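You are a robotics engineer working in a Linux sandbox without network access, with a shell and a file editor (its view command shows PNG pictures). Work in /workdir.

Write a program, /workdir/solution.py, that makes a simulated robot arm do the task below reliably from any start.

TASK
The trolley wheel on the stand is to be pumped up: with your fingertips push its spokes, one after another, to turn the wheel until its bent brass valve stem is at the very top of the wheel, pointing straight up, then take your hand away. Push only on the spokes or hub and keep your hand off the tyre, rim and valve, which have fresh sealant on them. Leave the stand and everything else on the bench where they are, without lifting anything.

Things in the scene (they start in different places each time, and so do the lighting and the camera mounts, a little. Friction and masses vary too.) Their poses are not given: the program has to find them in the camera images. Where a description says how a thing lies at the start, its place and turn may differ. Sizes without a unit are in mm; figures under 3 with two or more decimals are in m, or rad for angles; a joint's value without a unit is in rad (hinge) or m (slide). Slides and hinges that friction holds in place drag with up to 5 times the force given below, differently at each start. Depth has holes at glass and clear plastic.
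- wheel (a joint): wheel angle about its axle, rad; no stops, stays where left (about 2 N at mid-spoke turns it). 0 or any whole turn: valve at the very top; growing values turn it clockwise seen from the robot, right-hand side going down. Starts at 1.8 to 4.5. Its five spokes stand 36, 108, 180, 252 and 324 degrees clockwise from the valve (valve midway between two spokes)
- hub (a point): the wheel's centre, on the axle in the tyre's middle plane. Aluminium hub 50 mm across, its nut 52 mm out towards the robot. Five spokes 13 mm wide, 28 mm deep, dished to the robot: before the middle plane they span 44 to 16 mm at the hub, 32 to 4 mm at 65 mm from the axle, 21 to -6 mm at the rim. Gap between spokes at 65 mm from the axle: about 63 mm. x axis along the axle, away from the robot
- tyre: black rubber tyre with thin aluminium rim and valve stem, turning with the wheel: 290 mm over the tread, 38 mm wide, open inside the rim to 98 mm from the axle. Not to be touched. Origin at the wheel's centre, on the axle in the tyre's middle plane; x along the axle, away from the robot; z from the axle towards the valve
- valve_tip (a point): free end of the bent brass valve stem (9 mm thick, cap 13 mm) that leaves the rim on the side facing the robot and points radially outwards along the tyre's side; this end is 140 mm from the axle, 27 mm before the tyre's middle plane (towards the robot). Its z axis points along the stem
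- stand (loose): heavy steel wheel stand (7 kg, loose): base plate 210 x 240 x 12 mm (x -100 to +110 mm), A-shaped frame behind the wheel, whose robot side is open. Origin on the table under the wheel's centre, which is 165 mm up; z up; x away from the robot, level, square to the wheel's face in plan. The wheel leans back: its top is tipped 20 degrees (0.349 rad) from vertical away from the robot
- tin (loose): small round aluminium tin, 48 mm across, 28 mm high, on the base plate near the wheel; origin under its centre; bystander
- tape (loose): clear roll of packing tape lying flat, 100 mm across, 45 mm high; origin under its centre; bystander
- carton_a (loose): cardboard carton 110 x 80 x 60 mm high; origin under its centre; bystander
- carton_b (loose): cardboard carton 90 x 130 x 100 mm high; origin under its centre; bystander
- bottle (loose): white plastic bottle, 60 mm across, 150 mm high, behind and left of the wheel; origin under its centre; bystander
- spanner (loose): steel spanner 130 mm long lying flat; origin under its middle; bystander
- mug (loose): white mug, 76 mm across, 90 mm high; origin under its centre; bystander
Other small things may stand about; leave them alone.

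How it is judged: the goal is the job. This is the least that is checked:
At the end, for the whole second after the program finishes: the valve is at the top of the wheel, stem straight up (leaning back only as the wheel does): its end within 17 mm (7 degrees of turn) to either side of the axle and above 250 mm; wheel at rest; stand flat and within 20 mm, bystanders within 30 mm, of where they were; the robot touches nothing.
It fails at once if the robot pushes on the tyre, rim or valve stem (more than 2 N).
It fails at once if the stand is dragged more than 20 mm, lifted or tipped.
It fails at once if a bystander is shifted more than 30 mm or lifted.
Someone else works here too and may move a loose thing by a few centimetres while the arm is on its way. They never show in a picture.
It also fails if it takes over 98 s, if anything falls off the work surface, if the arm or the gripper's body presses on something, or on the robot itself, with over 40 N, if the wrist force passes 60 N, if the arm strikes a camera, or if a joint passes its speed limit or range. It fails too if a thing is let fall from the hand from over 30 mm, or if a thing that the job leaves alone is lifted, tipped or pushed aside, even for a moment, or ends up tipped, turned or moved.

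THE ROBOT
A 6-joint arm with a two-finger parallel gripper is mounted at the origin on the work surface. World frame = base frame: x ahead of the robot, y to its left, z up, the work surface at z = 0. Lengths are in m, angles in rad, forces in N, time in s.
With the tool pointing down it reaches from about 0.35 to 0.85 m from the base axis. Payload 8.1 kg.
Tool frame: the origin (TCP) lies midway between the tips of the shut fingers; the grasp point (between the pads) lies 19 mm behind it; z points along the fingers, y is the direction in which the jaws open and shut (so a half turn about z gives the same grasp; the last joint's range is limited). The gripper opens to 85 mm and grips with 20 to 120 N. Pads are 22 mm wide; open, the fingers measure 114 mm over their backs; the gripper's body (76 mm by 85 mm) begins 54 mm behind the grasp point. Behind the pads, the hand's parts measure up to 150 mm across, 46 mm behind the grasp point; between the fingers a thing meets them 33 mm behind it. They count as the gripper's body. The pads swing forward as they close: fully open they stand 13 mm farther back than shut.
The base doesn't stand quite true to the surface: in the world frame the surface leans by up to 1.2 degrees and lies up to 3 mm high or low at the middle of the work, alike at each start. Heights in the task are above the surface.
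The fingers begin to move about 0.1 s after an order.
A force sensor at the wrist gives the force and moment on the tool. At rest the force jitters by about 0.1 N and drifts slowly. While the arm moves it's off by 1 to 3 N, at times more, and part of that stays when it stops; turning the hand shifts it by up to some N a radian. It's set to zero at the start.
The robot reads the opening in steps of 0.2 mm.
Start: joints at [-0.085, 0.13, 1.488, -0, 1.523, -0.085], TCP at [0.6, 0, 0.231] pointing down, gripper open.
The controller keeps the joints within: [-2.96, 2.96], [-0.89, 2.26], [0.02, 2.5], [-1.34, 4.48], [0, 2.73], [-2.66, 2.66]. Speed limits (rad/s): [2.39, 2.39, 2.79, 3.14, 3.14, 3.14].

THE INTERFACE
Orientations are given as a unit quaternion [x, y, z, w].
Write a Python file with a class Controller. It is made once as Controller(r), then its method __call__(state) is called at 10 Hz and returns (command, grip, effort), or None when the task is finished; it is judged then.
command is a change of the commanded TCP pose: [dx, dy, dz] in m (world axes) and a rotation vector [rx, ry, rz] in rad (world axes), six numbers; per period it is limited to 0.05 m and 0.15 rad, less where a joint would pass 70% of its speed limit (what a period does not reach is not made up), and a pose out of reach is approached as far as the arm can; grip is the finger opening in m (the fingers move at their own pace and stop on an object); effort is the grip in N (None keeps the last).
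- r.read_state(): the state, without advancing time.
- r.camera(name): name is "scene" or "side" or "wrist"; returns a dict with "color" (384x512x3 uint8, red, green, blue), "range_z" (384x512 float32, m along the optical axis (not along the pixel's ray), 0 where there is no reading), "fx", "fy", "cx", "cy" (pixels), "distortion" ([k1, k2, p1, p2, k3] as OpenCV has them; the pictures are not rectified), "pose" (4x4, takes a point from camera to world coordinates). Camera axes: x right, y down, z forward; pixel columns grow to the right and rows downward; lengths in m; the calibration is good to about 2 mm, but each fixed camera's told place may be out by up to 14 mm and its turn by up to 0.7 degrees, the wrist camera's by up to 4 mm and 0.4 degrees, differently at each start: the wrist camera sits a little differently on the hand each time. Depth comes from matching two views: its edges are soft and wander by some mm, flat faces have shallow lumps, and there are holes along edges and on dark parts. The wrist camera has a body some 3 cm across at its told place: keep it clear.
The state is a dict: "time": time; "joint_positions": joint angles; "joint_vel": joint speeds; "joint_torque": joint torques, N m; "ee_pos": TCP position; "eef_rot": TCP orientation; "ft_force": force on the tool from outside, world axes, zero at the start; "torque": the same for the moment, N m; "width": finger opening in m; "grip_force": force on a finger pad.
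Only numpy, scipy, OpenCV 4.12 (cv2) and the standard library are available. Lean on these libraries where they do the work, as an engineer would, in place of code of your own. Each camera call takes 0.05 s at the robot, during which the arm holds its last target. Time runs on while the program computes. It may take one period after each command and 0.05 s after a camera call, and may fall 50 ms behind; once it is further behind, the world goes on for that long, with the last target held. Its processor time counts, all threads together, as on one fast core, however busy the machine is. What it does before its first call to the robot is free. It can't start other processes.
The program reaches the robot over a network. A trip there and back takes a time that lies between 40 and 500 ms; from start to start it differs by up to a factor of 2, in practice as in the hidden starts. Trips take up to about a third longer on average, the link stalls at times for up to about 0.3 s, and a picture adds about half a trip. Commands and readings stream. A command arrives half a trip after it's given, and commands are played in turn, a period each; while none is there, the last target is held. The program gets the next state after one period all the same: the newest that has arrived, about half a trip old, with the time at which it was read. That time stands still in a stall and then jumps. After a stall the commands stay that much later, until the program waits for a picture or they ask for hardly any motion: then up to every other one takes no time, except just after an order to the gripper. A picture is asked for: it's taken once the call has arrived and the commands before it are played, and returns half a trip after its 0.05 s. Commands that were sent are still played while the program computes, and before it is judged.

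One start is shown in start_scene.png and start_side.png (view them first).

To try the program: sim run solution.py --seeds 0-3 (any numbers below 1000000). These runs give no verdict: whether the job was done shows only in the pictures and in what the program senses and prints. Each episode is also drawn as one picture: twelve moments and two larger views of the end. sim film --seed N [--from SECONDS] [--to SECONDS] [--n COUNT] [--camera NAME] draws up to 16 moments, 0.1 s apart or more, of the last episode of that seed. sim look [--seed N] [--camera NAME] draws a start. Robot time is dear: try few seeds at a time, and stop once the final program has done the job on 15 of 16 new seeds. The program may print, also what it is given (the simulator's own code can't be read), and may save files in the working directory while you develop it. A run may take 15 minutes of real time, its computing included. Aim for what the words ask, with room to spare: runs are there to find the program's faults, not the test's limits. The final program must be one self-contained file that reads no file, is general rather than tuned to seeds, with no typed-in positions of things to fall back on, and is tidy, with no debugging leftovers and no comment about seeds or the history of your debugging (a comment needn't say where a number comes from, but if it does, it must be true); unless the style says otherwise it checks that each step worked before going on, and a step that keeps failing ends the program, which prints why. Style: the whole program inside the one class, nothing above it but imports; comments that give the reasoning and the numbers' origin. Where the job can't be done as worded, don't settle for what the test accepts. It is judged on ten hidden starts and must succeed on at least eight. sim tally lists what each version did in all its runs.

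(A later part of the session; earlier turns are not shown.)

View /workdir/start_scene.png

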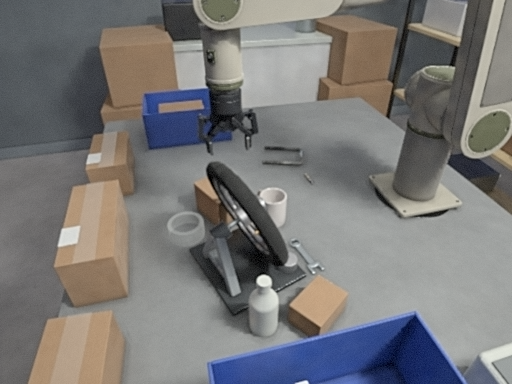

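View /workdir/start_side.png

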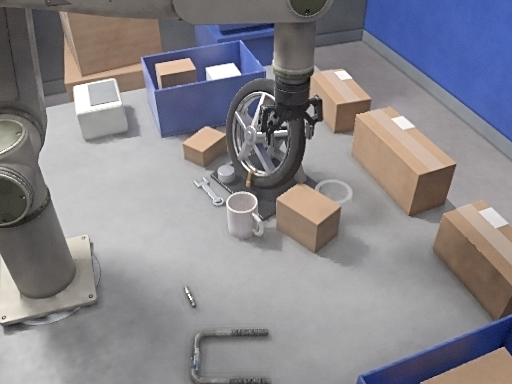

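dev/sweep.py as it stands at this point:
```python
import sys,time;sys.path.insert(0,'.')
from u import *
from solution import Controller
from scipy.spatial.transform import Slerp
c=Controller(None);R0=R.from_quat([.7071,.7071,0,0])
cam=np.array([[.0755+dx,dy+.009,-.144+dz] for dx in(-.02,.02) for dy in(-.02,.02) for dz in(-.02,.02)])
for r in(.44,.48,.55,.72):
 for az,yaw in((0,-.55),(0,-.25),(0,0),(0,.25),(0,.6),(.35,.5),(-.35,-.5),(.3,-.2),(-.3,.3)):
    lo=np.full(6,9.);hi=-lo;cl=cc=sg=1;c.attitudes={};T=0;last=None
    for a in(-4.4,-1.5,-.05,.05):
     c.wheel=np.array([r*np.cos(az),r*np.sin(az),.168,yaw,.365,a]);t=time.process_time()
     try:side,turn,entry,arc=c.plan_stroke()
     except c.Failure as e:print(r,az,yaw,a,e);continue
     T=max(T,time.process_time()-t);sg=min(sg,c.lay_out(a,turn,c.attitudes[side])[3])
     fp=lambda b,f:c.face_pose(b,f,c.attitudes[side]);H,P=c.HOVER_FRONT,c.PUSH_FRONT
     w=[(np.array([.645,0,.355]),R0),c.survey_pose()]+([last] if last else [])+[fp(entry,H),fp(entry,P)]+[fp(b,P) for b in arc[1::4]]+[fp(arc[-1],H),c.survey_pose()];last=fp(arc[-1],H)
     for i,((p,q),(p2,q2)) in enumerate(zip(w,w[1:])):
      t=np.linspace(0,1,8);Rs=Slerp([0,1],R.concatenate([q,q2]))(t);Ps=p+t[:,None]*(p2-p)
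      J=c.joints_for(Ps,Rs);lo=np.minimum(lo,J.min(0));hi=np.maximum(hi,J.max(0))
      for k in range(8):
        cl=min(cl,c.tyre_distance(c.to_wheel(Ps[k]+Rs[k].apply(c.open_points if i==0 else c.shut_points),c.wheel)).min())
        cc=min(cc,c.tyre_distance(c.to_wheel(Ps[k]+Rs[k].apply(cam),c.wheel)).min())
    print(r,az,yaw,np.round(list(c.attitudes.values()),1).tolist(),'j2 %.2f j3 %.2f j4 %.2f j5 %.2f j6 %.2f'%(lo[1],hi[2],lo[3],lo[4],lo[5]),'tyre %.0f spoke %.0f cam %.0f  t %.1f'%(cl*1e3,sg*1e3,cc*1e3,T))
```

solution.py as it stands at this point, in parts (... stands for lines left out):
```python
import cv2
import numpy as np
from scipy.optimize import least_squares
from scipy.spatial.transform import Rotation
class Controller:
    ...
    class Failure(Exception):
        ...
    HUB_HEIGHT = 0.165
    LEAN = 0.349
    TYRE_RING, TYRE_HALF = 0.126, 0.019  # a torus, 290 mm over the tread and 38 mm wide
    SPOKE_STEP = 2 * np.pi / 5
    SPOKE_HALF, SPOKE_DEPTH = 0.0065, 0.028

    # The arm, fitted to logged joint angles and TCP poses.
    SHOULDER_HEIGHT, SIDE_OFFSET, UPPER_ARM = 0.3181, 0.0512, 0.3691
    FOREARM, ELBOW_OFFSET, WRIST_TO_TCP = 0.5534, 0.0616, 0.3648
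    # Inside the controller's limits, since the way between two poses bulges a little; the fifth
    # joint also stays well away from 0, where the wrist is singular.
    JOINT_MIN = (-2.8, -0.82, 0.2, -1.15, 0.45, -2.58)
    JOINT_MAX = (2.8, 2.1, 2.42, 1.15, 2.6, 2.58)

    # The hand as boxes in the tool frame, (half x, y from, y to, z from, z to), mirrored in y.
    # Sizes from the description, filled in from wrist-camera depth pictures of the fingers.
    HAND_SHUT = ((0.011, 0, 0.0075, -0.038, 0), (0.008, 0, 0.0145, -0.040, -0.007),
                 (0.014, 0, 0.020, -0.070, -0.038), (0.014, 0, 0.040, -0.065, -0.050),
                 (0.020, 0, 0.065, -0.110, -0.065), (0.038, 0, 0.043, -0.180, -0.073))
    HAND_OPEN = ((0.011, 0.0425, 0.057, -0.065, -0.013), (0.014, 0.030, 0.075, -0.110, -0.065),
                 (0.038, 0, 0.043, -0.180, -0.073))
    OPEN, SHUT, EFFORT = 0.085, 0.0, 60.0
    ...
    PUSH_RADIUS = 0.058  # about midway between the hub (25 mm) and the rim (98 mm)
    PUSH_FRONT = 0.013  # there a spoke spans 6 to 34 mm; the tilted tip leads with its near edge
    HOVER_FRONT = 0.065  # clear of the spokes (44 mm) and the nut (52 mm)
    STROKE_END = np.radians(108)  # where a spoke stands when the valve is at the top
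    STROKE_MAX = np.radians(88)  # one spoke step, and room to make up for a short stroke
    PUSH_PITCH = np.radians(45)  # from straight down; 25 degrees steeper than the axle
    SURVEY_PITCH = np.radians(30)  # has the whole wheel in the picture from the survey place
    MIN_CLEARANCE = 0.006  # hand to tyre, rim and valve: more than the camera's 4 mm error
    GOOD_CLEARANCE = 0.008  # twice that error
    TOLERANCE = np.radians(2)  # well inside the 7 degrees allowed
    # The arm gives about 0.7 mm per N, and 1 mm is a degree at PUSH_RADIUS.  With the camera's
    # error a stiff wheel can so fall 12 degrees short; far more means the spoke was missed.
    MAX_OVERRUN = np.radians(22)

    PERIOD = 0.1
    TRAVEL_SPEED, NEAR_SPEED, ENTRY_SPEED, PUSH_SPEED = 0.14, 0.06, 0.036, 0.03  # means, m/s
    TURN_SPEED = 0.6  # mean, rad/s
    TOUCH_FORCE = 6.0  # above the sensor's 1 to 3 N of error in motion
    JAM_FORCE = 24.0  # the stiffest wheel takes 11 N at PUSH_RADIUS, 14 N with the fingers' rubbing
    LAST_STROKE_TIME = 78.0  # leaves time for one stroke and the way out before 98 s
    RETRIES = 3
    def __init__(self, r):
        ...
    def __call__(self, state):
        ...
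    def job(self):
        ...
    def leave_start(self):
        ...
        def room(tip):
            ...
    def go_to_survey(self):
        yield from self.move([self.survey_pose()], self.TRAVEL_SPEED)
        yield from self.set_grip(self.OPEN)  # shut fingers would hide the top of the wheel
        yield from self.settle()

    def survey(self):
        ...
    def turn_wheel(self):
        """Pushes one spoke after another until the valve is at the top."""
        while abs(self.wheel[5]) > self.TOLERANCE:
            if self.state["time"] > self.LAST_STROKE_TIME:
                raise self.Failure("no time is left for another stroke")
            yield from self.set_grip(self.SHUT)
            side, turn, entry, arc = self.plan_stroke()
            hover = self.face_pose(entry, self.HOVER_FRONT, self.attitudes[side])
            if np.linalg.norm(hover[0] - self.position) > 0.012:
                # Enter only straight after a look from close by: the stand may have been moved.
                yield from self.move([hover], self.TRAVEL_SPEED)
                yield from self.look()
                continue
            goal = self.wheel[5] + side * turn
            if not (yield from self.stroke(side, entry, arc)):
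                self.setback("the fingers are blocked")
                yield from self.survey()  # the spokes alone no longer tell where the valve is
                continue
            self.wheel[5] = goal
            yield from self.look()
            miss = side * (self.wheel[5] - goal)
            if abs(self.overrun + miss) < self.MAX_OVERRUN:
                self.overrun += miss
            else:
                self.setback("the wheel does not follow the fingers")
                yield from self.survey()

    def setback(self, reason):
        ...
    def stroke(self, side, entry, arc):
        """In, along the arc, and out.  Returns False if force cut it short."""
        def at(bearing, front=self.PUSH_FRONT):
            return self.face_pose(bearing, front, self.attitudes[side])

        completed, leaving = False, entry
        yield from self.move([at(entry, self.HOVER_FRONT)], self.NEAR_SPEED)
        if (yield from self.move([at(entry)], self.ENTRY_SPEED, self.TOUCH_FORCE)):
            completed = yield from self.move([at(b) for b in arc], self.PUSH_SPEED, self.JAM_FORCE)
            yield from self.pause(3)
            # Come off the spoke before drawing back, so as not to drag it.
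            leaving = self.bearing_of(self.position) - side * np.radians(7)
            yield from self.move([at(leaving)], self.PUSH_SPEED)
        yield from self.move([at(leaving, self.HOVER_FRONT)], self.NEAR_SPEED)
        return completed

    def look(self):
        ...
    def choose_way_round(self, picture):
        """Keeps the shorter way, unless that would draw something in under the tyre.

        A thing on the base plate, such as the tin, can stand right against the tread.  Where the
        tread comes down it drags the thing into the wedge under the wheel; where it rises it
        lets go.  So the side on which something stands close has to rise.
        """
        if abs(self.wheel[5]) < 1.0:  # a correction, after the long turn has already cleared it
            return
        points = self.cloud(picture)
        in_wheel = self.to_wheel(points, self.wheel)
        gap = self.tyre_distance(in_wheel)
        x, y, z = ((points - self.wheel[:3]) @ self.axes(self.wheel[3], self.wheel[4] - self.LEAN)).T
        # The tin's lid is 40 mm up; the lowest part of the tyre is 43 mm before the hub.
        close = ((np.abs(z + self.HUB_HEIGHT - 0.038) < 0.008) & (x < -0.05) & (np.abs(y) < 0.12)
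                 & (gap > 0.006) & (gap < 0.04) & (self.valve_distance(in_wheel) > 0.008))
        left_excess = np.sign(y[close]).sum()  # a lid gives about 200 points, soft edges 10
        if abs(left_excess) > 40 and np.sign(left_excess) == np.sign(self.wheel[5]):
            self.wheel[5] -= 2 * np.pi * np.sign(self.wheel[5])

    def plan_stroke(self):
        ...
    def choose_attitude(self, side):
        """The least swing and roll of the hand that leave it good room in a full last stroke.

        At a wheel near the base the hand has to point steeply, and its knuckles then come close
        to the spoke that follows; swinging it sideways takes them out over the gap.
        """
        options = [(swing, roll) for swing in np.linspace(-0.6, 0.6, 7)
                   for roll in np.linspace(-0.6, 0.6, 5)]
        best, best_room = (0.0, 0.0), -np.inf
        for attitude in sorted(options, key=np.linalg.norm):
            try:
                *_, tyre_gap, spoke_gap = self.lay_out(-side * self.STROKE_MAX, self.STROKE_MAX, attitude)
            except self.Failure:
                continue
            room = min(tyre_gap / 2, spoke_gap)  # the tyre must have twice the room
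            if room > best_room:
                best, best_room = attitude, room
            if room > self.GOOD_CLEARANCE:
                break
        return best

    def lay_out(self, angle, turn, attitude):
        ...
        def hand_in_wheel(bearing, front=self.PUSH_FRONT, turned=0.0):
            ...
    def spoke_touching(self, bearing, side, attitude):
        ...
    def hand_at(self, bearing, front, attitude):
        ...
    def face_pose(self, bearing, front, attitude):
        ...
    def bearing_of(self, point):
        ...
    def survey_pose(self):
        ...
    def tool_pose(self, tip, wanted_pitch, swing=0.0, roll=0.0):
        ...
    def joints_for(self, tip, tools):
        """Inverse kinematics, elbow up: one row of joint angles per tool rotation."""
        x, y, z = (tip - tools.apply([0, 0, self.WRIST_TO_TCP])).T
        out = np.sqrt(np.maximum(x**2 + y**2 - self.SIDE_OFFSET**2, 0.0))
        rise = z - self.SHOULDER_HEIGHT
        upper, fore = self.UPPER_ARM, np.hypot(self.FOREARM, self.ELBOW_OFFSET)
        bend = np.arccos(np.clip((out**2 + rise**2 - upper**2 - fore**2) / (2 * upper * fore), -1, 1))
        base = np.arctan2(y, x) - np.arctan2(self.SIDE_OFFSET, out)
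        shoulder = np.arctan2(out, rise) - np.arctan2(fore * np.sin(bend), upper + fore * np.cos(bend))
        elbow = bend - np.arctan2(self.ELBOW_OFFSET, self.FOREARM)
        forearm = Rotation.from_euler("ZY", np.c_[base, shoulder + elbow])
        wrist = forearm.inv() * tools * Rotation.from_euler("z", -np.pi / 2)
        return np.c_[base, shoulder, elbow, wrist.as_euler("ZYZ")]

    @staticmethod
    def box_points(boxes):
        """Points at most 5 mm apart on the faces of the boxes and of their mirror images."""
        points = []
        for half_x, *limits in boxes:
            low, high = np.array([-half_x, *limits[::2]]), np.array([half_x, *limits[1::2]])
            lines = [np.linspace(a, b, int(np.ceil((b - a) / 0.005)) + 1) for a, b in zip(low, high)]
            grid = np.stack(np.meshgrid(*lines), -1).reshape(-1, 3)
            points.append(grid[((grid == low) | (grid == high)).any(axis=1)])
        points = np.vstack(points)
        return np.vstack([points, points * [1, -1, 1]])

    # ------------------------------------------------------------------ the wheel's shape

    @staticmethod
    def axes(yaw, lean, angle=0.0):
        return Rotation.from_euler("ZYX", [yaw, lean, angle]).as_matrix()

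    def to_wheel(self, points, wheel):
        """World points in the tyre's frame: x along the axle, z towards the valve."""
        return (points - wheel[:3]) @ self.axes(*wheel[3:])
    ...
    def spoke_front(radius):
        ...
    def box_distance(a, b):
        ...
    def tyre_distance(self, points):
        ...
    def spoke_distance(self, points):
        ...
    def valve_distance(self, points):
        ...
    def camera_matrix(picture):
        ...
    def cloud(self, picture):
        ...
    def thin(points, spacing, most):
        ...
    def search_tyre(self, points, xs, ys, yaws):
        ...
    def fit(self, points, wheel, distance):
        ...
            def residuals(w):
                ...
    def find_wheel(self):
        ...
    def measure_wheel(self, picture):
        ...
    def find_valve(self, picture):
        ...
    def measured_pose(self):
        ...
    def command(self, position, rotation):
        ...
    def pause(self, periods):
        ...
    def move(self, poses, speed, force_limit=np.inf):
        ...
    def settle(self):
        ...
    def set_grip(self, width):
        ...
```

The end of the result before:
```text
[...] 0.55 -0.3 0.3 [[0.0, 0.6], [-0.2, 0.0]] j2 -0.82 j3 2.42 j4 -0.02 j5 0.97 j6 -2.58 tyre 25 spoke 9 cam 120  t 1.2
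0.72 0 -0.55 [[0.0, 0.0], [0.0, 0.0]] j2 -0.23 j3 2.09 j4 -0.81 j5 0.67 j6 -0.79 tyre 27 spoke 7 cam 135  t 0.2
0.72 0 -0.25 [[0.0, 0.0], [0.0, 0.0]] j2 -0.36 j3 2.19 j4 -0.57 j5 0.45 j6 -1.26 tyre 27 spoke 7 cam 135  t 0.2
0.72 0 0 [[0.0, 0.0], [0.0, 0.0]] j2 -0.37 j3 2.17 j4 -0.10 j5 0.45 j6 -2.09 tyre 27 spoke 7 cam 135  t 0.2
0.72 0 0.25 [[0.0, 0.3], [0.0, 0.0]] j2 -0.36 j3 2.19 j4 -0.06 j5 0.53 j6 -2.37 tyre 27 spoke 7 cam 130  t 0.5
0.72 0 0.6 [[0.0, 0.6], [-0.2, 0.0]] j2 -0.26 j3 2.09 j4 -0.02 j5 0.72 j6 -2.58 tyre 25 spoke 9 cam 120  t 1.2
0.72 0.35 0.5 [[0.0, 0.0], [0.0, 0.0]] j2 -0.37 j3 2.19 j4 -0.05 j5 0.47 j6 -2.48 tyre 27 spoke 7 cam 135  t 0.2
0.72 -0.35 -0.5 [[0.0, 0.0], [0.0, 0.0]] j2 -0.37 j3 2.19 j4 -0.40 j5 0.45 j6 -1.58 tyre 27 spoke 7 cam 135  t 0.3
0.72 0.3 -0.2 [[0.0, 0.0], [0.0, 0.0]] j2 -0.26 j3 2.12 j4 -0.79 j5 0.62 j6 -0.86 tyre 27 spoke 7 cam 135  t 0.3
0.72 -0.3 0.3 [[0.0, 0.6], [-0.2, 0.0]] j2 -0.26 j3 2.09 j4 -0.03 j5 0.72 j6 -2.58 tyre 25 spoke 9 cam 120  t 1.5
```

```bash
cd /workdir; python3 - <<'E'
s=open('solution.py').read()
def rep(a,b):
    global s
    assert s.count(a)==1,a
    s=s.replace(a,b)
rep('''    # Inside the controller's limits, since the way between two poses bulges a little; the fifth
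    # joint also stays well away from 0, where the wrist is singular.
    JOINT_MIN = (-2.8, -0.82, 0.2, -1.15, 0.45, -2.58)
    JOINT_MAX = (2.8, 2.1, 2.42, 1.15, 2.6, 2.58)
''','''    # A little inside the controller's limits; the wrist is never flipped over, and the fifth
    # joint stays well away from 0, where it is singular.
    JOINT_MIN = (-2.8, -0.865, 0.2, -1.25, 0.45, -2.6)
    JOINT_MAX = (2.8, 2.1, 2.465, 1.25, 2.6, 2.6)
''')
rep('''    @staticmethod
    def box_points''','''    def pose_for(self, joints):
        """Forward kinematics: the TCP's position and rotation."""
        upper = Rotation.from_euler("ZY", joints[:2])
        forearm = upper * Rotation.from_euler("y", joints[2])
        tool = forearm * Rotation.from_euler("ZYZ", joints[3:] + [0, 0, np.pi / 2])
        tip = ([0, 0, self.SHOULDER_HEIGHT] + upper.apply([0, self.SIDE_OFFSET, self.UPPER_ARM])
               + forearm.apply([self.ELBOW_OFFSET, 0, self.FOREARM])
               + tool.apply([0, 0, self.WRIST_TO_TCP]))
        return tip, tool

    def way_to(self, pose):
        """Poses along a line in joint space, which unlike a straight one keeps within limits."""
        ends = [self.joints_for(*end)[0] for end in ((self.position, self.rotation), pose)]
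        return [self.pose_for(joints) for joints in np.linspace(*ends, 13)[1:]]

    @staticmethod
    def box_points''')
rep("self.move([self.survey_pose()], self","self.move(self.way_to(self.survey_pose()), self")
rep("self.move([hover], self","self.move(self.way_to(hover), self")
rep('''        def at(bearing, front=self.PUSH_FRONT):
            return self.face_pose(bearing, front, self.attitudes[side])

        completed, leaving = False, entry
        yield from self.move([at(entry, self.HOVER_FRONT)], self.NEAR_SPEED)
        if (yield from self.move([at(entry)], self.ENTRY_SPEED, self.TOUCH_FORCE)):
            completed = yield from self.move([at(b) for b in arc], self.PUSH_SPEED, self.JAM_FORCE)
''','''        def at(bearing, front=self.PUSH_FRONT):
            return self.face_pose(bearing, front, self.attitudes[side])

        completed, leaving = False, entry
        pushing = [at(bearing) for bearing in arc]
        yield from self.move([at(entry, self.HOVER_FRONT)], self.NEAR_SPEED)
        if (yield from self.move(self.way_to(at(entry)), self.ENTRY_SPEED, self.TOUCH_FORCE)):
            completed = yield from self.move(pushing, self.PUSH_SPEED, self.JAM_FORCE)
''')
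rep("self.move([at(leaving, self.HOVER_FRONT)], self.NEAR_SPEED)","self.move(self.way_to(at(leaving, self.HOVER_FRONT)), self.NEAR_SPEED)")
rep('''        x, y, z = (tip - tools.apply([0, 0, self.WRIST_TO_TCP])).T
''','''        x, y, z = np.atleast_2d(tip - tools.apply([0, 0, self.WRIST_TO_TCP])).T
''')
open('solution.py','w').write(s)
s=open('dev/sweep.py').read()
rep("t=np.linspace(0,1,8);Rs=Slerp([0,1],R.concatenate([q,q2]))(t);Ps=p+t[:,None]*(p2-p)","c.position,c.rotation=p,q;W=c.way_to((p2,q2));assert abs(W[-1][0]-p2).max()<1e-6 and (W[-1][1]*q2.inv()).magnitude()<1e-6;Rs=R.concatenate([x[1] for x in W]);Ps=np.array([x[0] for x in W])\n      if abs(np.linalg.norm(p2-p)-.052)<1e-4:dv=max(dv,np.linalg.norm(Ps[5]-(p+p2)/2))")
rep("range(8)","range(12)");rep("T=0;","T=dv=0;");rep("t %.1f'%(cl*1e3,sg*1e3,cc*1e3,T)","t %.1f bulge %.1f'%(cl*1e3,sg*1e3,cc*1e3,T,dv*1e3)")
open('dev/sweep.py','w').write(s)
E
OMP_NUM_THREADS=1 python3 dev/sweep.py
```

```text
0.44 0 -0.55 -4.4 the arm cannot reach the spokes and keep clear of the tyre
0.44 0 -0.55 -1.5 the arm cannot reach the spokes and keep clear of the tyre
0.44 0 -0.55 -0.05 the arm cannot reach the spokes and keep clear of the tyre
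0.44 0 -0.55 [[0.2, 0.0], [0.0, 0.0]] j2 -0.86 j3 2.46 j4 -0.79 j5 1.05 j6 -0.78 tyre 27 spoke 7 cam 135  t 0.2 bulge 1.1
0.44 0 -0.25 [[0.4, 0.3], [-0.2, 0.0]] j2 -0.86 j3 2.46 j4 -0.60 j5 1.06 j6 -1.92 tyre 9 spoke 5 cam 117  t 4.6 bulge 3.7
0.44 0 0 [[0.4, 0.6], [-0.4, -0.6]] j2 -0.86 j3 2.46 j4 -0.45 j5 1.11 j6 -2.18 tyre 18 spoke 9 cam 124  t 4.4 bulge 4.8
0.44 0 0.25 [[0.2, 0.3], [-0.4, -0.3]] j2 -0.86 j3 2.46 j4 -0.10 j5 1.18 j6 -2.60 tyre 9 spoke 5 cam 113  t 5.0 bulge 3.2
0.44 0 0.6 [[0.0, 0.6], [0.2, 0.6]] j2 -0.86 j3 2.46 j4 0.01 j5 1.30 j6 -2.60 tyre 19 spoke 1 cam 115  t 3.4 bulge 4.5
0.44 0.35 0.5 [[0.2, 0.3], [-0.4, -0.3]] j2 -0.86 j3 2.46 j4 -0.20 j5 1.15 j6 -2.40 tyre 12 spoke 5 cam 115  t 3.5 bulge 2.9
0.44 -0.35 -0.5 [[0.4, 0.3], [-0.2, 0.0]] j2 -0.86 j3 2.46 j4 -0.41 j5 1.07 j6 -2.11 tyre 12 spoke 5 cam 119  t 3.7 bulge 3.5
0.44 0.3 -0.2 -4.4 the arm cannot reach the spokes and keep clear of the tyre
0.44 0.3 -0.2 -1.5 the arm cannot reach the spokes and keep clear of the tyre
0.44 0.3 -0.2 -0.05 the arm cannot reach the spokes and keep clear of the tyre
0.44 0.3 -0.2 [[0.2, 0.0], [-0.2, 0.0]] j2 -0.86 j3 2.37 j4 -0.83 j5 1.16 j6 -0.89 tyre 26 spoke 12 cam 123  t 0.5 bulge 1.0
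0.44 -0.3 0.3 [[0.0, 0.6], [0.2, 0.6]] j2 -0.86 j3 2.46 j4 0.01 j5 1.30 j6 -2.60 tyre 19 spoke 1 cam 115  t 4.3 bulge 4.5
0.48 0 -0.55 [[0.0, -0.6], [0.0, 0.0]] j2 -0.86 j3 2.46 j4 -0.80 j5 0.98 j6 -1.57 tyre 15 spoke 7 cam 119  t 3.8 bulge 2.9
0.48 0 -0.25 [[0.4, 0.3], [-0.2, 0.0]] j2 -0.86 j3 2.46 j4 -0.74 j5 0.94 j6 -2.00 tyre 17 spoke 8 cam 122  t 2.0 bulge 2.9
0.48 0 0 [[0.2, 0.0], [-0.2, 0.0]] j2 -0.86 j3 2.46 j4 -0.28 j5 0.94 j6 -2.45 tyre 21 spoke 8 cam 121  t 0.5 bulge 3.0
0.48 0 0.25 [[0.2, 0.3], [-0.4, -0.3]] j2 -0.86 j3 2.46 j4 -0.17 j5 1.01 j6 -2.60 tyre 17 spoke 8 cam 117  t 1.5 bulge 3.6
0.48 0 0.6 [[0.0, 0.6], [0.0, 0.6]] j2 -0.86 j3 2.46 j4 0.02 j5 1.21 j6 -2.60 tyre 17 spoke 7 cam 112  t 2.1 bulge 2.1
0.48 0.35 0.5 [[0.2, 0.3], [-0.4, -0.3]] j2 -0.86 j3 2.46 j4 -0.33 j5 0.98 j6 -2.51 tyre 19 spoke 10 cam 118  t 1.6 bulge 3.9
0.48 -0.35 -0.5 [[0.4, 0.3], [-0.2, 0.0]] j2 -0.86 j3 2.46 j4 -0.56 j5 0.92 j6 -2.23 tyre 18 spoke 9 cam 122  t 1.5 bulge 3.7
0.48 0.3 -0.2 [[0.0, -0.6], [0.0, 0.0]] j2 -0.86 j3 2.46 j4 -0.77 j5 0.94 j6 -1.67 tyre 13 spoke 6 cam 118  t 5.3 bulge 2.3
0.48 -0.3 0.3 [[0.0, 0.6], [0.0, 0.6]] j2 -0.86 j3 2.46 j4 0.02 j5 1.21 j6 -2.60 tyre 17 spoke 7 cam 112  t 1.7 bulge 2.1
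0.55 0 -0.55 [[0.0, 0.0], [0.0, 0.0]] j2 -0.82 j3 2.46 j4 -0.82 j5 0.82 j6 -0.74 tyre 27 spoke 7 cam 135  t 0.2 bulge 1.5
0.55 0 -0.25 [[0.2, 0.0], [0.0, 0.0]] j2 -0.86 j3 2.46 j4 -0.55 j5 0.67 j6 -1.97 tyre 25 spoke 7 cam 129  t 0.4 bulge 2.7
0.55 0 0 [[0.2, 0.0], [-0.2, 0.0]] j2 -0.86 j3 2.46 j4 -0.46 j5 0.66 j6 -2.60 tyre 25 spoke 12 cam 123  t 0.4 bulge 2.8
0.55 0 0.25 [[0.0, 0.3], [-0.2, 0.0]] j2 -0.86 j3 2.46 j4 0.03 j5 0.73 j6 -2.43 tyre 26 spoke 8 cam 122  t 0.6 bulge 1.7
0.55 0 0.6 [[0.0, 0.6], [-0.2, 0.0]] j2 -0.86 j3 2.46 j4 0.02 j5 0.95 j6 -2.60 tyre 25 spoke 9 cam 120  t 1.8 bulge 1.5
0.55 0.35 0.5 [[0.0, 0.0], [-0.2, 0.0]] j2 -0.86 j3 2.46 j4 -0.12 j5 0.68 j6 -2.54 tyre 26 spoke 7 cam 123  t 0.5 bulge 2.2
0.55 -0.35 -0.5 [[0.2, 0.0], [0.0, 0.0]] j2 -0.86 j3 2.46 j4 -0.37 j5 0.62 j6 -2.24 tyre 25 spoke 7 cam 129  t 0.4 bulge 3.1
0.55 0.3 -0.2 [[0.0, 0.0], [0.0, 0.0]] j2 -0.85 j3 2.46 j4 -0.80 j5 0.79 j6 -0.82 tyre 27 spoke 7 cam 135  t 0.2 bulge 1.8
0.55 -0.3 0.3 [[0.0, 0.6], [-0.2, 0.0]] j2 -0.86 j3 2.46 j4 0.02 j5 0.95 j6 -2.60 tyre 25 spoke 9 cam 120  t 2.1 bulge 1.5
0.72 0 -0.55 [[0.0, 0.0], [0.0, 0.0]] j2 -0.21 j3 2.09 j4 -0.81 j5 0.67 j6 -0.79 tyre 27 spoke 7 cam 135  t 0.3 bulge 0.9
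0.72 0 -0.25 [[0.0, 0.0], [0.0, 0.0]] j2 -0.33 j3 2.19 j4 -0.57 j5 0.45 j6 -1.26 tyre 27 spoke 7 cam 135  t 0.3 bulge 1.3
0.72 0 0 [[0.0, 0.0], [0.0, 0.0]] j2 -0.34 j3 2.17 j4 -0.03 j5 0.45 j6 -2.09 tyre 27 spoke 7 cam 135  t 0.2 bulge 1.4
0.72 0 0.25 [[0.0, 0.3], [0.0, 0.0]] j2 -0.33 j3 2.19 j4 0.02 j5 0.53 j6 -2.37 tyre 27 spoke 7 cam 130  t 0.4 bulge 1.4
0.72 0 0.6 [[0.0, 0.6], [-0.2, 0.0]] j2 -0.27 j3 2.10 j4 0.04 j5 0.71 j6 -2.60 tyre 25 spoke 9 cam 120  t 1.8 bulge 0.9
0.72 0.35 0.5 [[0.0, 0.0], [0.0, 0.0]] j2 -0.33 j3 2.19 j4 0.02 j5 0.47 j6 -2.48 tyre 27 spoke 7 cam 135  t 0.2 bulge 1.4
0.72 -0.35 -0.5 [[0.0, 0.0], [0.0, 0.0]] j2 -0.33 j3 2.19 j4 -0.40 j5 0.45 j6 -1.58 tyre 27 spoke 7 cam 135  t 0.2 bulge 1.5
0.72 0.3 -0.2 [[0.0, 0.0], [0.0, 0.0]] j2 -0.24 j3 2.12 j4 -0.79 j5 0.62 j6 -0.86 tyre 27 spoke 7 cam 135  t 0.2 bulge 1.0
0.72 -0.3 0.3 [[0.0, 0.6], [-0.2, 0.0]] j2 -0.27 j3 2.10 j4 0.04 j5 0.71 j6 -2.60 tyre 25 spoke 9 cam 120  t 2.3 bulge 0.9
```

```bash
cd /workdir; cat >> dev/tail.py <<'E'
    def choose_attitude(s,side):
        a=super().choose_attitude(side);print('      attitude',side,np.round(a,1));return a
E
cat solution.py dev/tail.py > dbg.py; mkdir -p old; mv data/run_* old/; sim run dbg.py --seeds 110 | grep -v drawn;sim run dbg.py --seeds 1 | grep -v drawn; sim run dbg.py --seeds 11 | grep -v drawn; sim tally | tail -1; python3 dev/tin.py; sed -i '$d' dev/clr.py; python3 dev/clr.py
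```

```text
seed 110: ran (52.59 s, 1.32 s of it while the program computed)
  peaks (forces smoothed over 0.04 s; joint_speed as a share of its limit): {'wrist_N': 13.25, 'joint_speed': 0.34}
  printed:
    tq0 [ -0.41 -56.34 -50.29]
      0.0 find  [449.2 -19.8 171.1] [30.6 20.9  0. ] ov 0.0
      7.1 meas True [449.3 -18.3 170.3] [ 30.6  20.8 -20.2] ov 0.0
      7.1 valve True [449.3 -18.3 170.3] [ 30.6  20.8 123.8] ov 0.0
          attitude 1.0 [0.  0.6]
     10.8 meas True [448.2 -20.4 170.6] [  30.8   20.8 -236. ] ov 0.0
          stroke True [56. 90.] F p90 9.3 max 10.6
     16.8 meas True [448.5 -20.3 170.7] [  30.7   20.8 -222. ] ov 0.0
     18.6 meas True [449.  -20.  170.8] [  30.7   20.8 -222.2] ov -6.0
          stroke True [-6. 96.] F p90 10.6 max 11.0
     26.9 meas True [448.6 -20.3 170.8] [  30.8   20.8 -145.2] ov -6.0
     28.8 meas True [448.9 -20.  170.7] [  30.7   20.8 -145.1] ov -7.3
          stroke True [-1. 98.] F p90 10.4 max 11.4
     37.4 meas True [448.6 -20.2 170.8] [ 30.8  20.8 -72.1] ov -7.3
     39.1 meas True [448.9 -20.  170.8] [ 30.7  20.8 -71.9] ov -7.3
          stroke True [ 0. 98.] F p90 10.4 max 12.3
     47.2 meas True [448.5 -20.2 170.8] [30.8 20.7  0.3] ov -7.3
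     50.3 meas True [449.4 -18.4 170.4] [30.7 20.7 -0.1] ov -7.0
     50.3 valve True [449.4 -18.4 170.4] [30.7 20.7 -0.1] ov -7.0
    Done: the valve is -0.1 degrees from the top.
    /workdir/data/run_1799223017622.pkl
1 run
seed 1: ran (43.12 s, 0.84 s of it while the program computed)
  peaks (forces smoothed over 0.04 s; joint_speed as a share of its limit): {'wrist_N': 9.34, 'joint_speed': 0.26}
  printed:
    tq0 [ -0.4  -56.34 -50.29]
      0.0 find  [469.3 121.3 167.9] [17.4 20.7  0. ] ov 0.0
      6.5 meas True [475.3 120.9 168.8] [17.8 20.6  7.8] ov 0.0
      6.5 valve True [475.3 120.9 168.8] [ 17.8  20.6 151.8] ov 0.0
          attitude 1.0 [0.2 0. ]
      9.4 meas True [474.8 121.5 169.5] [  17.8   20.6 -208. ] ov 0.0
          stroke True [ 8. 90.] F p90 6.1 max 6.9
     17.2 meas True [474.6 121.9 169.8] [  17.8   20.6 -151. ] ov 0.0
     19.0 meas True [474.8 121.4 169.5] [  17.8   20.6 -151. ] ov -7.0
          stroke True [-11.  97.] F p90 6.1 max 9.0
     27.6 meas True [474.5 121.8 169.7] [ 17.8  20.5 -71.3] ov -7.0
     29.4 meas True [474.8 121.4 169.3] [ 17.8  20.6 -71.3] ov -6.2
          stroke True [ 1. 96.] F p90 5.8 max 6.8
     37.6 meas True [474.6 121.9 169.7] [17.8 20.5 -0.2] ov -6.2
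     40.8 meas True [475.2 120.8 168.7] [17.8 20.6 -0.5] ov -6.4
     40.8 valve True [475.2 120.8 168.7] [17.8 20.6 -0.5] ov -6.4
    Done: the valve is -0.5 degrees from the top.
    /workdir/data/run_1799223088187.pkl
1 run
seed 11: ran (51.53 s, 0.78 s of it while the program computed)
  peaks (forces smoothed over 0.04 s; joint_speed as a share of its limit): {'wrist_N': 14.43, 'joint_speed': 0.35}
  printed:
    tq0 [ -0.41 -56.35 -50.3 ]
      0.0 find  [ 502.4 -209.7  165.6] [-27.9  20.7  -0. ] ov 0.0
      5.5 meas True [ 504.7 -204.8  166.4] [-27.9  20.9 -35.7] ov 0.0
      5.5 valve True [ 504.7 -204.8  166.4] [-27.9  20.9 108.3] ov 0.0
          attitude 1.0 [0.2 0. ]
      8.5 meas True [ 503.9 -204.3  167.3] [ -27.9   20.9 -251.6] ov 0.0
          stroke True [36. 90.] F p90 13.9 max 14.8
     15.3 meas True [ 503.9 -204.5  167.6] [ -28.    20.9 -225.2] ov 0.0
     17.0 meas True [ 503.9 -204.5  167.1] [ -28.    20.9 -225.6] ov -9.2
          stroke True [-14.  99.] F p90 14.1 max 15.2
     25.7 meas True [ 504.  -204.5  167.7] [ -27.9   20.9 -145. ] ov -9.2
     27.4 meas True [ 503.9 -204.4  167.2] [ -27.9   20.9 -145.3] ov -10.2
          stroke True [ -1. 100.] F p90 13.8 max 14.4
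     36.0 meas True [ 503.9 -204.5  167.7] [-27.9  20.9 -71.6] ov -10.2
     37.8 meas True [ 503.9 -204.4  167.2] [-27.9  20.9 -71.8] ov -9.7
          stroke True [  0. 100.] F p90 14.0 max 14.5
     46.2 meas True [ 504.  -204.5  167.7] [-27.9  20.9  -0.3] ov -9.7
     49.3 meas True [ 504.7 -204.8  166.4] [-27.9  20.8  -0.8] ov -10.1
     49.3 valve True [ 504.7 -204.8  166.4] [-27.9  20.8  -0.8] ov -10.1
    Done: the valve is -0.8 degrees from the top.
    /workdir/data/run_1799223174627.pkl
1 run
The program as it stands hasn't run.
017622 ['[-66.  77.] z41.2 gap 2.3 n709', '--', '[-65.  79.] z40.9 gap 2.6 n720'] [(9, 39, 33, 44)]
088187 ['[-71.  87.] z40.0 gap 9.2 n967', '[-71.  86.] z39.9 gap 8.4 n2165', '[-71.  87.] z39.7 gap 9.0 n993'] [(13, 25, 48, 37)]
174627 ['[-74.  76.] z40.0 gap 6.0 n1214', '[-75.  75.] z39.8 gap 6.2 n2605', '[-74.  76.] z40.3 gap 6.3 n1201'] [(13, 27, 52, 41)]
017622.pkl start 8.0 leave-min 10.9 F [0.6 0. ] gripF 0.0 tyre 23.3 valve 5.1 cam 113 j2 -0.87 j3 2.45 j5 1.27 j6 2.60
088187.pkl start 4.2 leave-min 7.0 F [0.8 0. ] gripF 0.0 tyre 22.8 valve 9.4 cam 76 j2 -0.87 j3 2.46 j5 1.05 j6 2.60
174627.pkl start 84.2 leave-min 85.7 F [0.5 0. ] gripF 0.0 tyre 25.2 valve 13.7 cam 128 j2 -0.86 j3 2.46 j5 0.76 j6 2.36
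```

```bash
cd /workdir; sim tally | tail -3; python3 - <<'E'
s=open('solution.py').read()
def rep(a,b):
    global s
    assert s.count(a)==1,a
    s=s.replace(a,b)
rep('''        x, y, z = ((points - self.wheel[:3]) @ self.axes(self.wheel[3], self.wheel[4] - self.LEAN)).T
''','''        stand = self.axes(self.wheel[3], self.wheel[4] - self.LEAN)
        x, y, z = ((points - self.wheel[:3]) @ stand).T
''')
rep('''        best, best_room = (0.0, 0.0), -np.inf
''','''        best, best_room, turn = (0.0, 0.0), -np.inf, self.STROKE_MAX
''')
rep("self.lay_out(-side * self.STROKE_MAX, self.STROKE_MAX, attitude)","self.lay_out(-side * turn, turn, attitude)")
rep('''        bend = np.arccos(np.clip((out**2 + rise**2 - upper**2 - fore**2) / (2 * upper * fore), -1, 1))
''','''        cos_bend = np.clip((out**2 + rise**2 - upper**2 - fore**2) / (2 * upper * fore), -1, 1)
        bend = np.arccos(cos_bend)
''')
rep("upper + fore * np.cos(bend))","upper + fore * cos_bend)")
rep("# a correction, after the long turn has already cleared it","# little is left to turn: not worth a whole way round")
rep("a stiff wheel can so fall 12 degrees short","a stiff wheel can fall 12 degrees short")
open('solution.py','w').write(s)
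E
awk 'length>101{print FILENAME": "FNR" "length}' solution.py; md5sum solution.py; sim run solution.py --seeds 200-207 | grep -v -e drawn -e printed; sim tally | tail -1
```

```text
version 6, dbg.py: 1 runs, on seeds 110; peak wrist force 39 N, highest fall 4 mm, largest shift of a thing to be left alone 26 mm
version 7, dbg.py: 3 runs, on seeds 1,11,110; peak wrist force 14 N, highest fall 0 mm, largest shift of a thing to be left alone 1 mm
The program as it stands hasn't run.
b47930e4708bde209b0812299b458964  solution.py
seed 200: ran (51.83 s, 1.17 s of it while the program computed)
  peaks (forces smoothed over 0.04 s; joint_speed as a share of its limit): {'wrist_N': 9.92, 'joint_speed': 0.31}
    Done: the valve is -0.2 degrees from the top.
seed 201: ran (32.92 s, 0.71 s of it while the program computed)
  peaks (forces smoothed over 0.04 s; joint_speed as a share of its limit): {'wrist_N': 9.5, 'joint_speed': 0.29}
    Done: the valve is -0.4 degrees from the top.
seed 202: ran (31.24 s, 0.57 s of it while the program computed)
  peaks (forces smoothed over 0.04 s; joint_speed as a share of its limit): {'wrist_N': 9.28, 'joint_speed': 0.28}
    Done: the valve is -0.8 degrees from the top.
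seed 203: ran (41.51 s, 0.88 s of it while the program computed)
  peaks (forces smoothed over 0.04 s; joint_speed as a share of its limit): {'wrist_N': 16.55, 'joint_speed': 0.26}
    Done: the valve is +0.5 degrees from the top.
seed 204: ran (40.94 s, 0.94 s of it while the program computed)
  peaks (forces smoothed over 0.04 s; joint_speed as a share of its limit): {'wrist_N': 13.57, 'joint_speed': 0.25}
    Done: the valve is -1.1 degrees from the top.
seed 205: ran (50.06 s, 1.03 s of it while the program computed)
  peaks (forces smoothed over 0.04 s; joint_speed as a share of its limit): {'wrist_N': 13.46, 'joint_speed': 0.22}
    Done: the valve is -0.0 degrees from the top.
seed 206: ran (29.7 s, 0.44 s of it while the program computed)
  peaks (forces smoothed over 0.04 s; joint_speed as a share of its limit): {'wrist_N': 9.15, 'joint_speed': 0.3}
    Done: the valve is -1.3 degrees from the top.
seed 207: ran (30.52 s, 0.53 s of it while the program computed)
  peaks (forces smoothed over 0.04 s; joint_speed as a share of its limit): {'wrist_N': 8.29, 'joint_speed': 0.28}
    Done: the valve is -0.8 degrees from the top.
8 run
version 8, solution.py as it stands: 8 runs, on seeds 200-207; peak wrist force 17 N, highest fall 0 mm, largest shift of a thing to be left alone 2 mm
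```

```bash
cd /workdir; sim run solution.py --seeds 208-215 | grep -v -e drawn -e printed; sim tally | tail -1; python3 - <<'E'
import cv2,glob,numpy as np
fs=sorted(glob.glob('pics/film_*_2[01][0-9].png'),key=lambda f:f[-7:]);print(len(fs))
im=[cv2.resize(cv2.imread(f)[675:],None,fx=.5,fy=.5,interpolation=cv2.INTER_AREA) for f in fs]
im+=[im[0]*0]*2
cv2.imwrite('pics/a.png',np.vstack([np.hstack(im[i:i+3]) for i in range(0,18,3)]))
E
```

View /workdir/pics/a.png

```text
seed 208: ran (32.07 s, 0.55 s of it while the program computed)
  peaks (forces smoothed over 0.04 s; joint_speed as a share of its limit): {'wrist_N': 13.76, 'joint_speed': 0.24}
    Done: the valve is -1.9 degrees from the top.
seed 209: ran (31.97 s, 0.62 s of it while the program computed)
  peaks (forces smoothed over 0.04 s; joint_speed as a share of its limit): {'wrist_N': 8.46, 'joint_speed': 0.29}
    Done: the valve is -1.8 degrees from the top.
seed 210: ran (49.14 s, 1.17 s of it while the program computed)
  peaks (forces smoothed over 0.04 s; joint_speed as a share of its limit): {'wrist_N': 6.85, 'joint_speed': 0.25}
    Done: the valve is -0.7 degrees from the top.
seed 211: ran (40.64 s, 1.07 s of it while the program computed)
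  peaks (forces smoothed over 0.04 s; joint_speed as a share of its limit): {'wrist_N': 7.57, 'joint_speed': 0.31}
    Done: the valve is -0.4 degrees from the top.
seed 212: ran (42.28 s, 0.9 s of it while the program computed)
  peaks (forces smoothed over 0.04 s; joint_speed as a share of its limit): {'wrist_N': 8.13, 'joint_speed': 0.33}
    Done: the valve is -0.6 degrees from the top.
seed 213: ran (39.93 s, 0.88 s of it while the program computed)
  peaks (forces smoothed over 0.04 s; joint_speed as a share of its limit): {'wrist_N': 10.6, 'joint_speed': 0.25}
    Done: the valve is +0.0 degrees from the top.
seed 214: ran (38.24 s, 0.94 s of it while the program computed)
  peaks (forces smoothed over 0.04 s; joint_speed as a share of its limit): {'wrist_N': 8.79, 'joint_speed': 0.36}
    Done: the valve is +0.1 degrees from the top.
seed 215: ran (40.05 s, 0.9 s of it while the program computed)
  peaks (forces smoothed over 0.04 s; joint_speed as a share of its limit): {'wrist_N': 11.98, 'joint_speed': 0.37}
    Done: the valve is +0.0 degrees from the top.
8 run
version 8, solution.py as it stands: 16 runs, on seeds 200-215; peak wrist force 17 N, highest fall 0 mm, largest shift of a thing to be left alone 2 mm
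16
```

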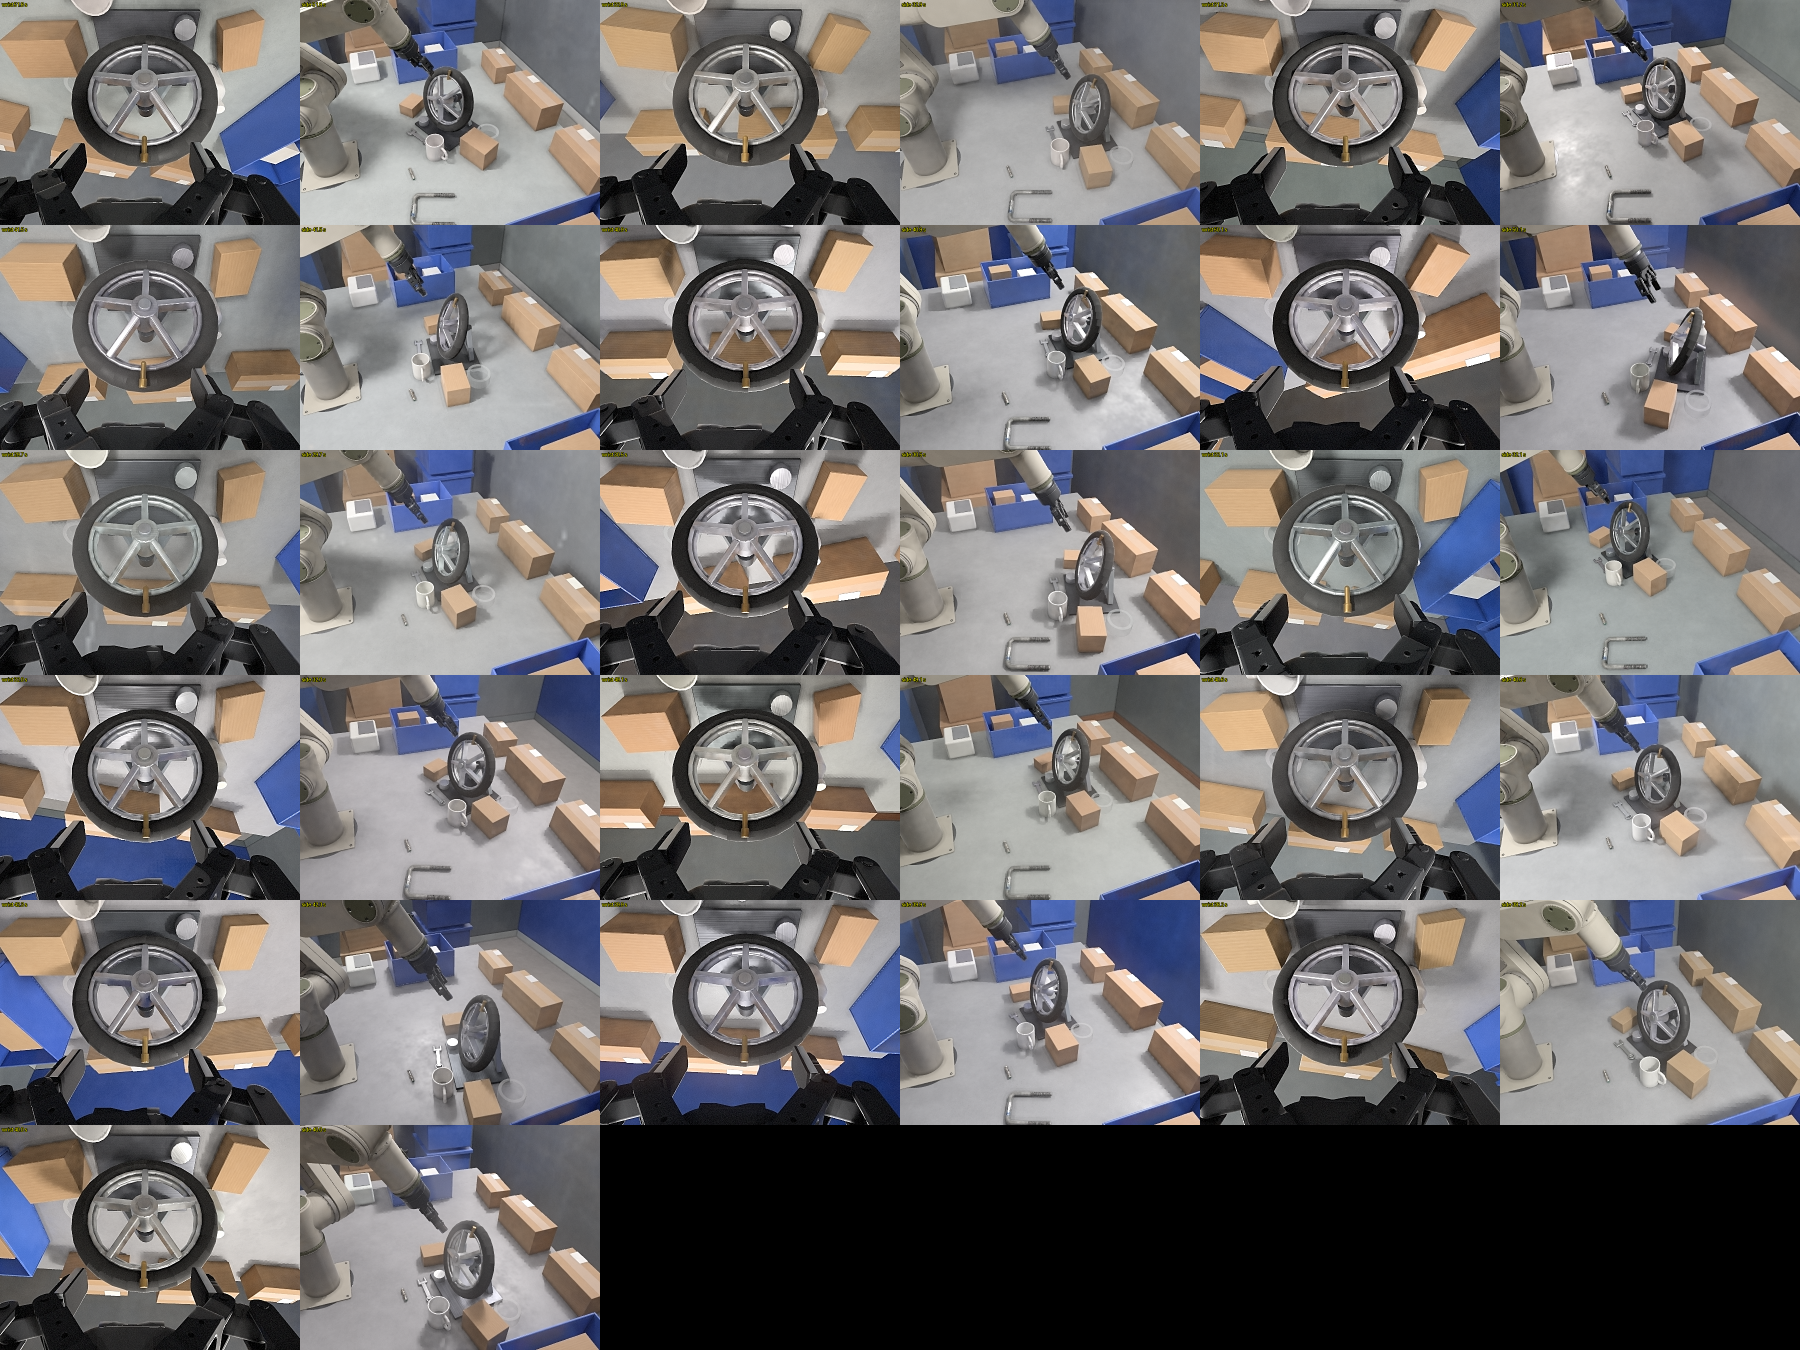

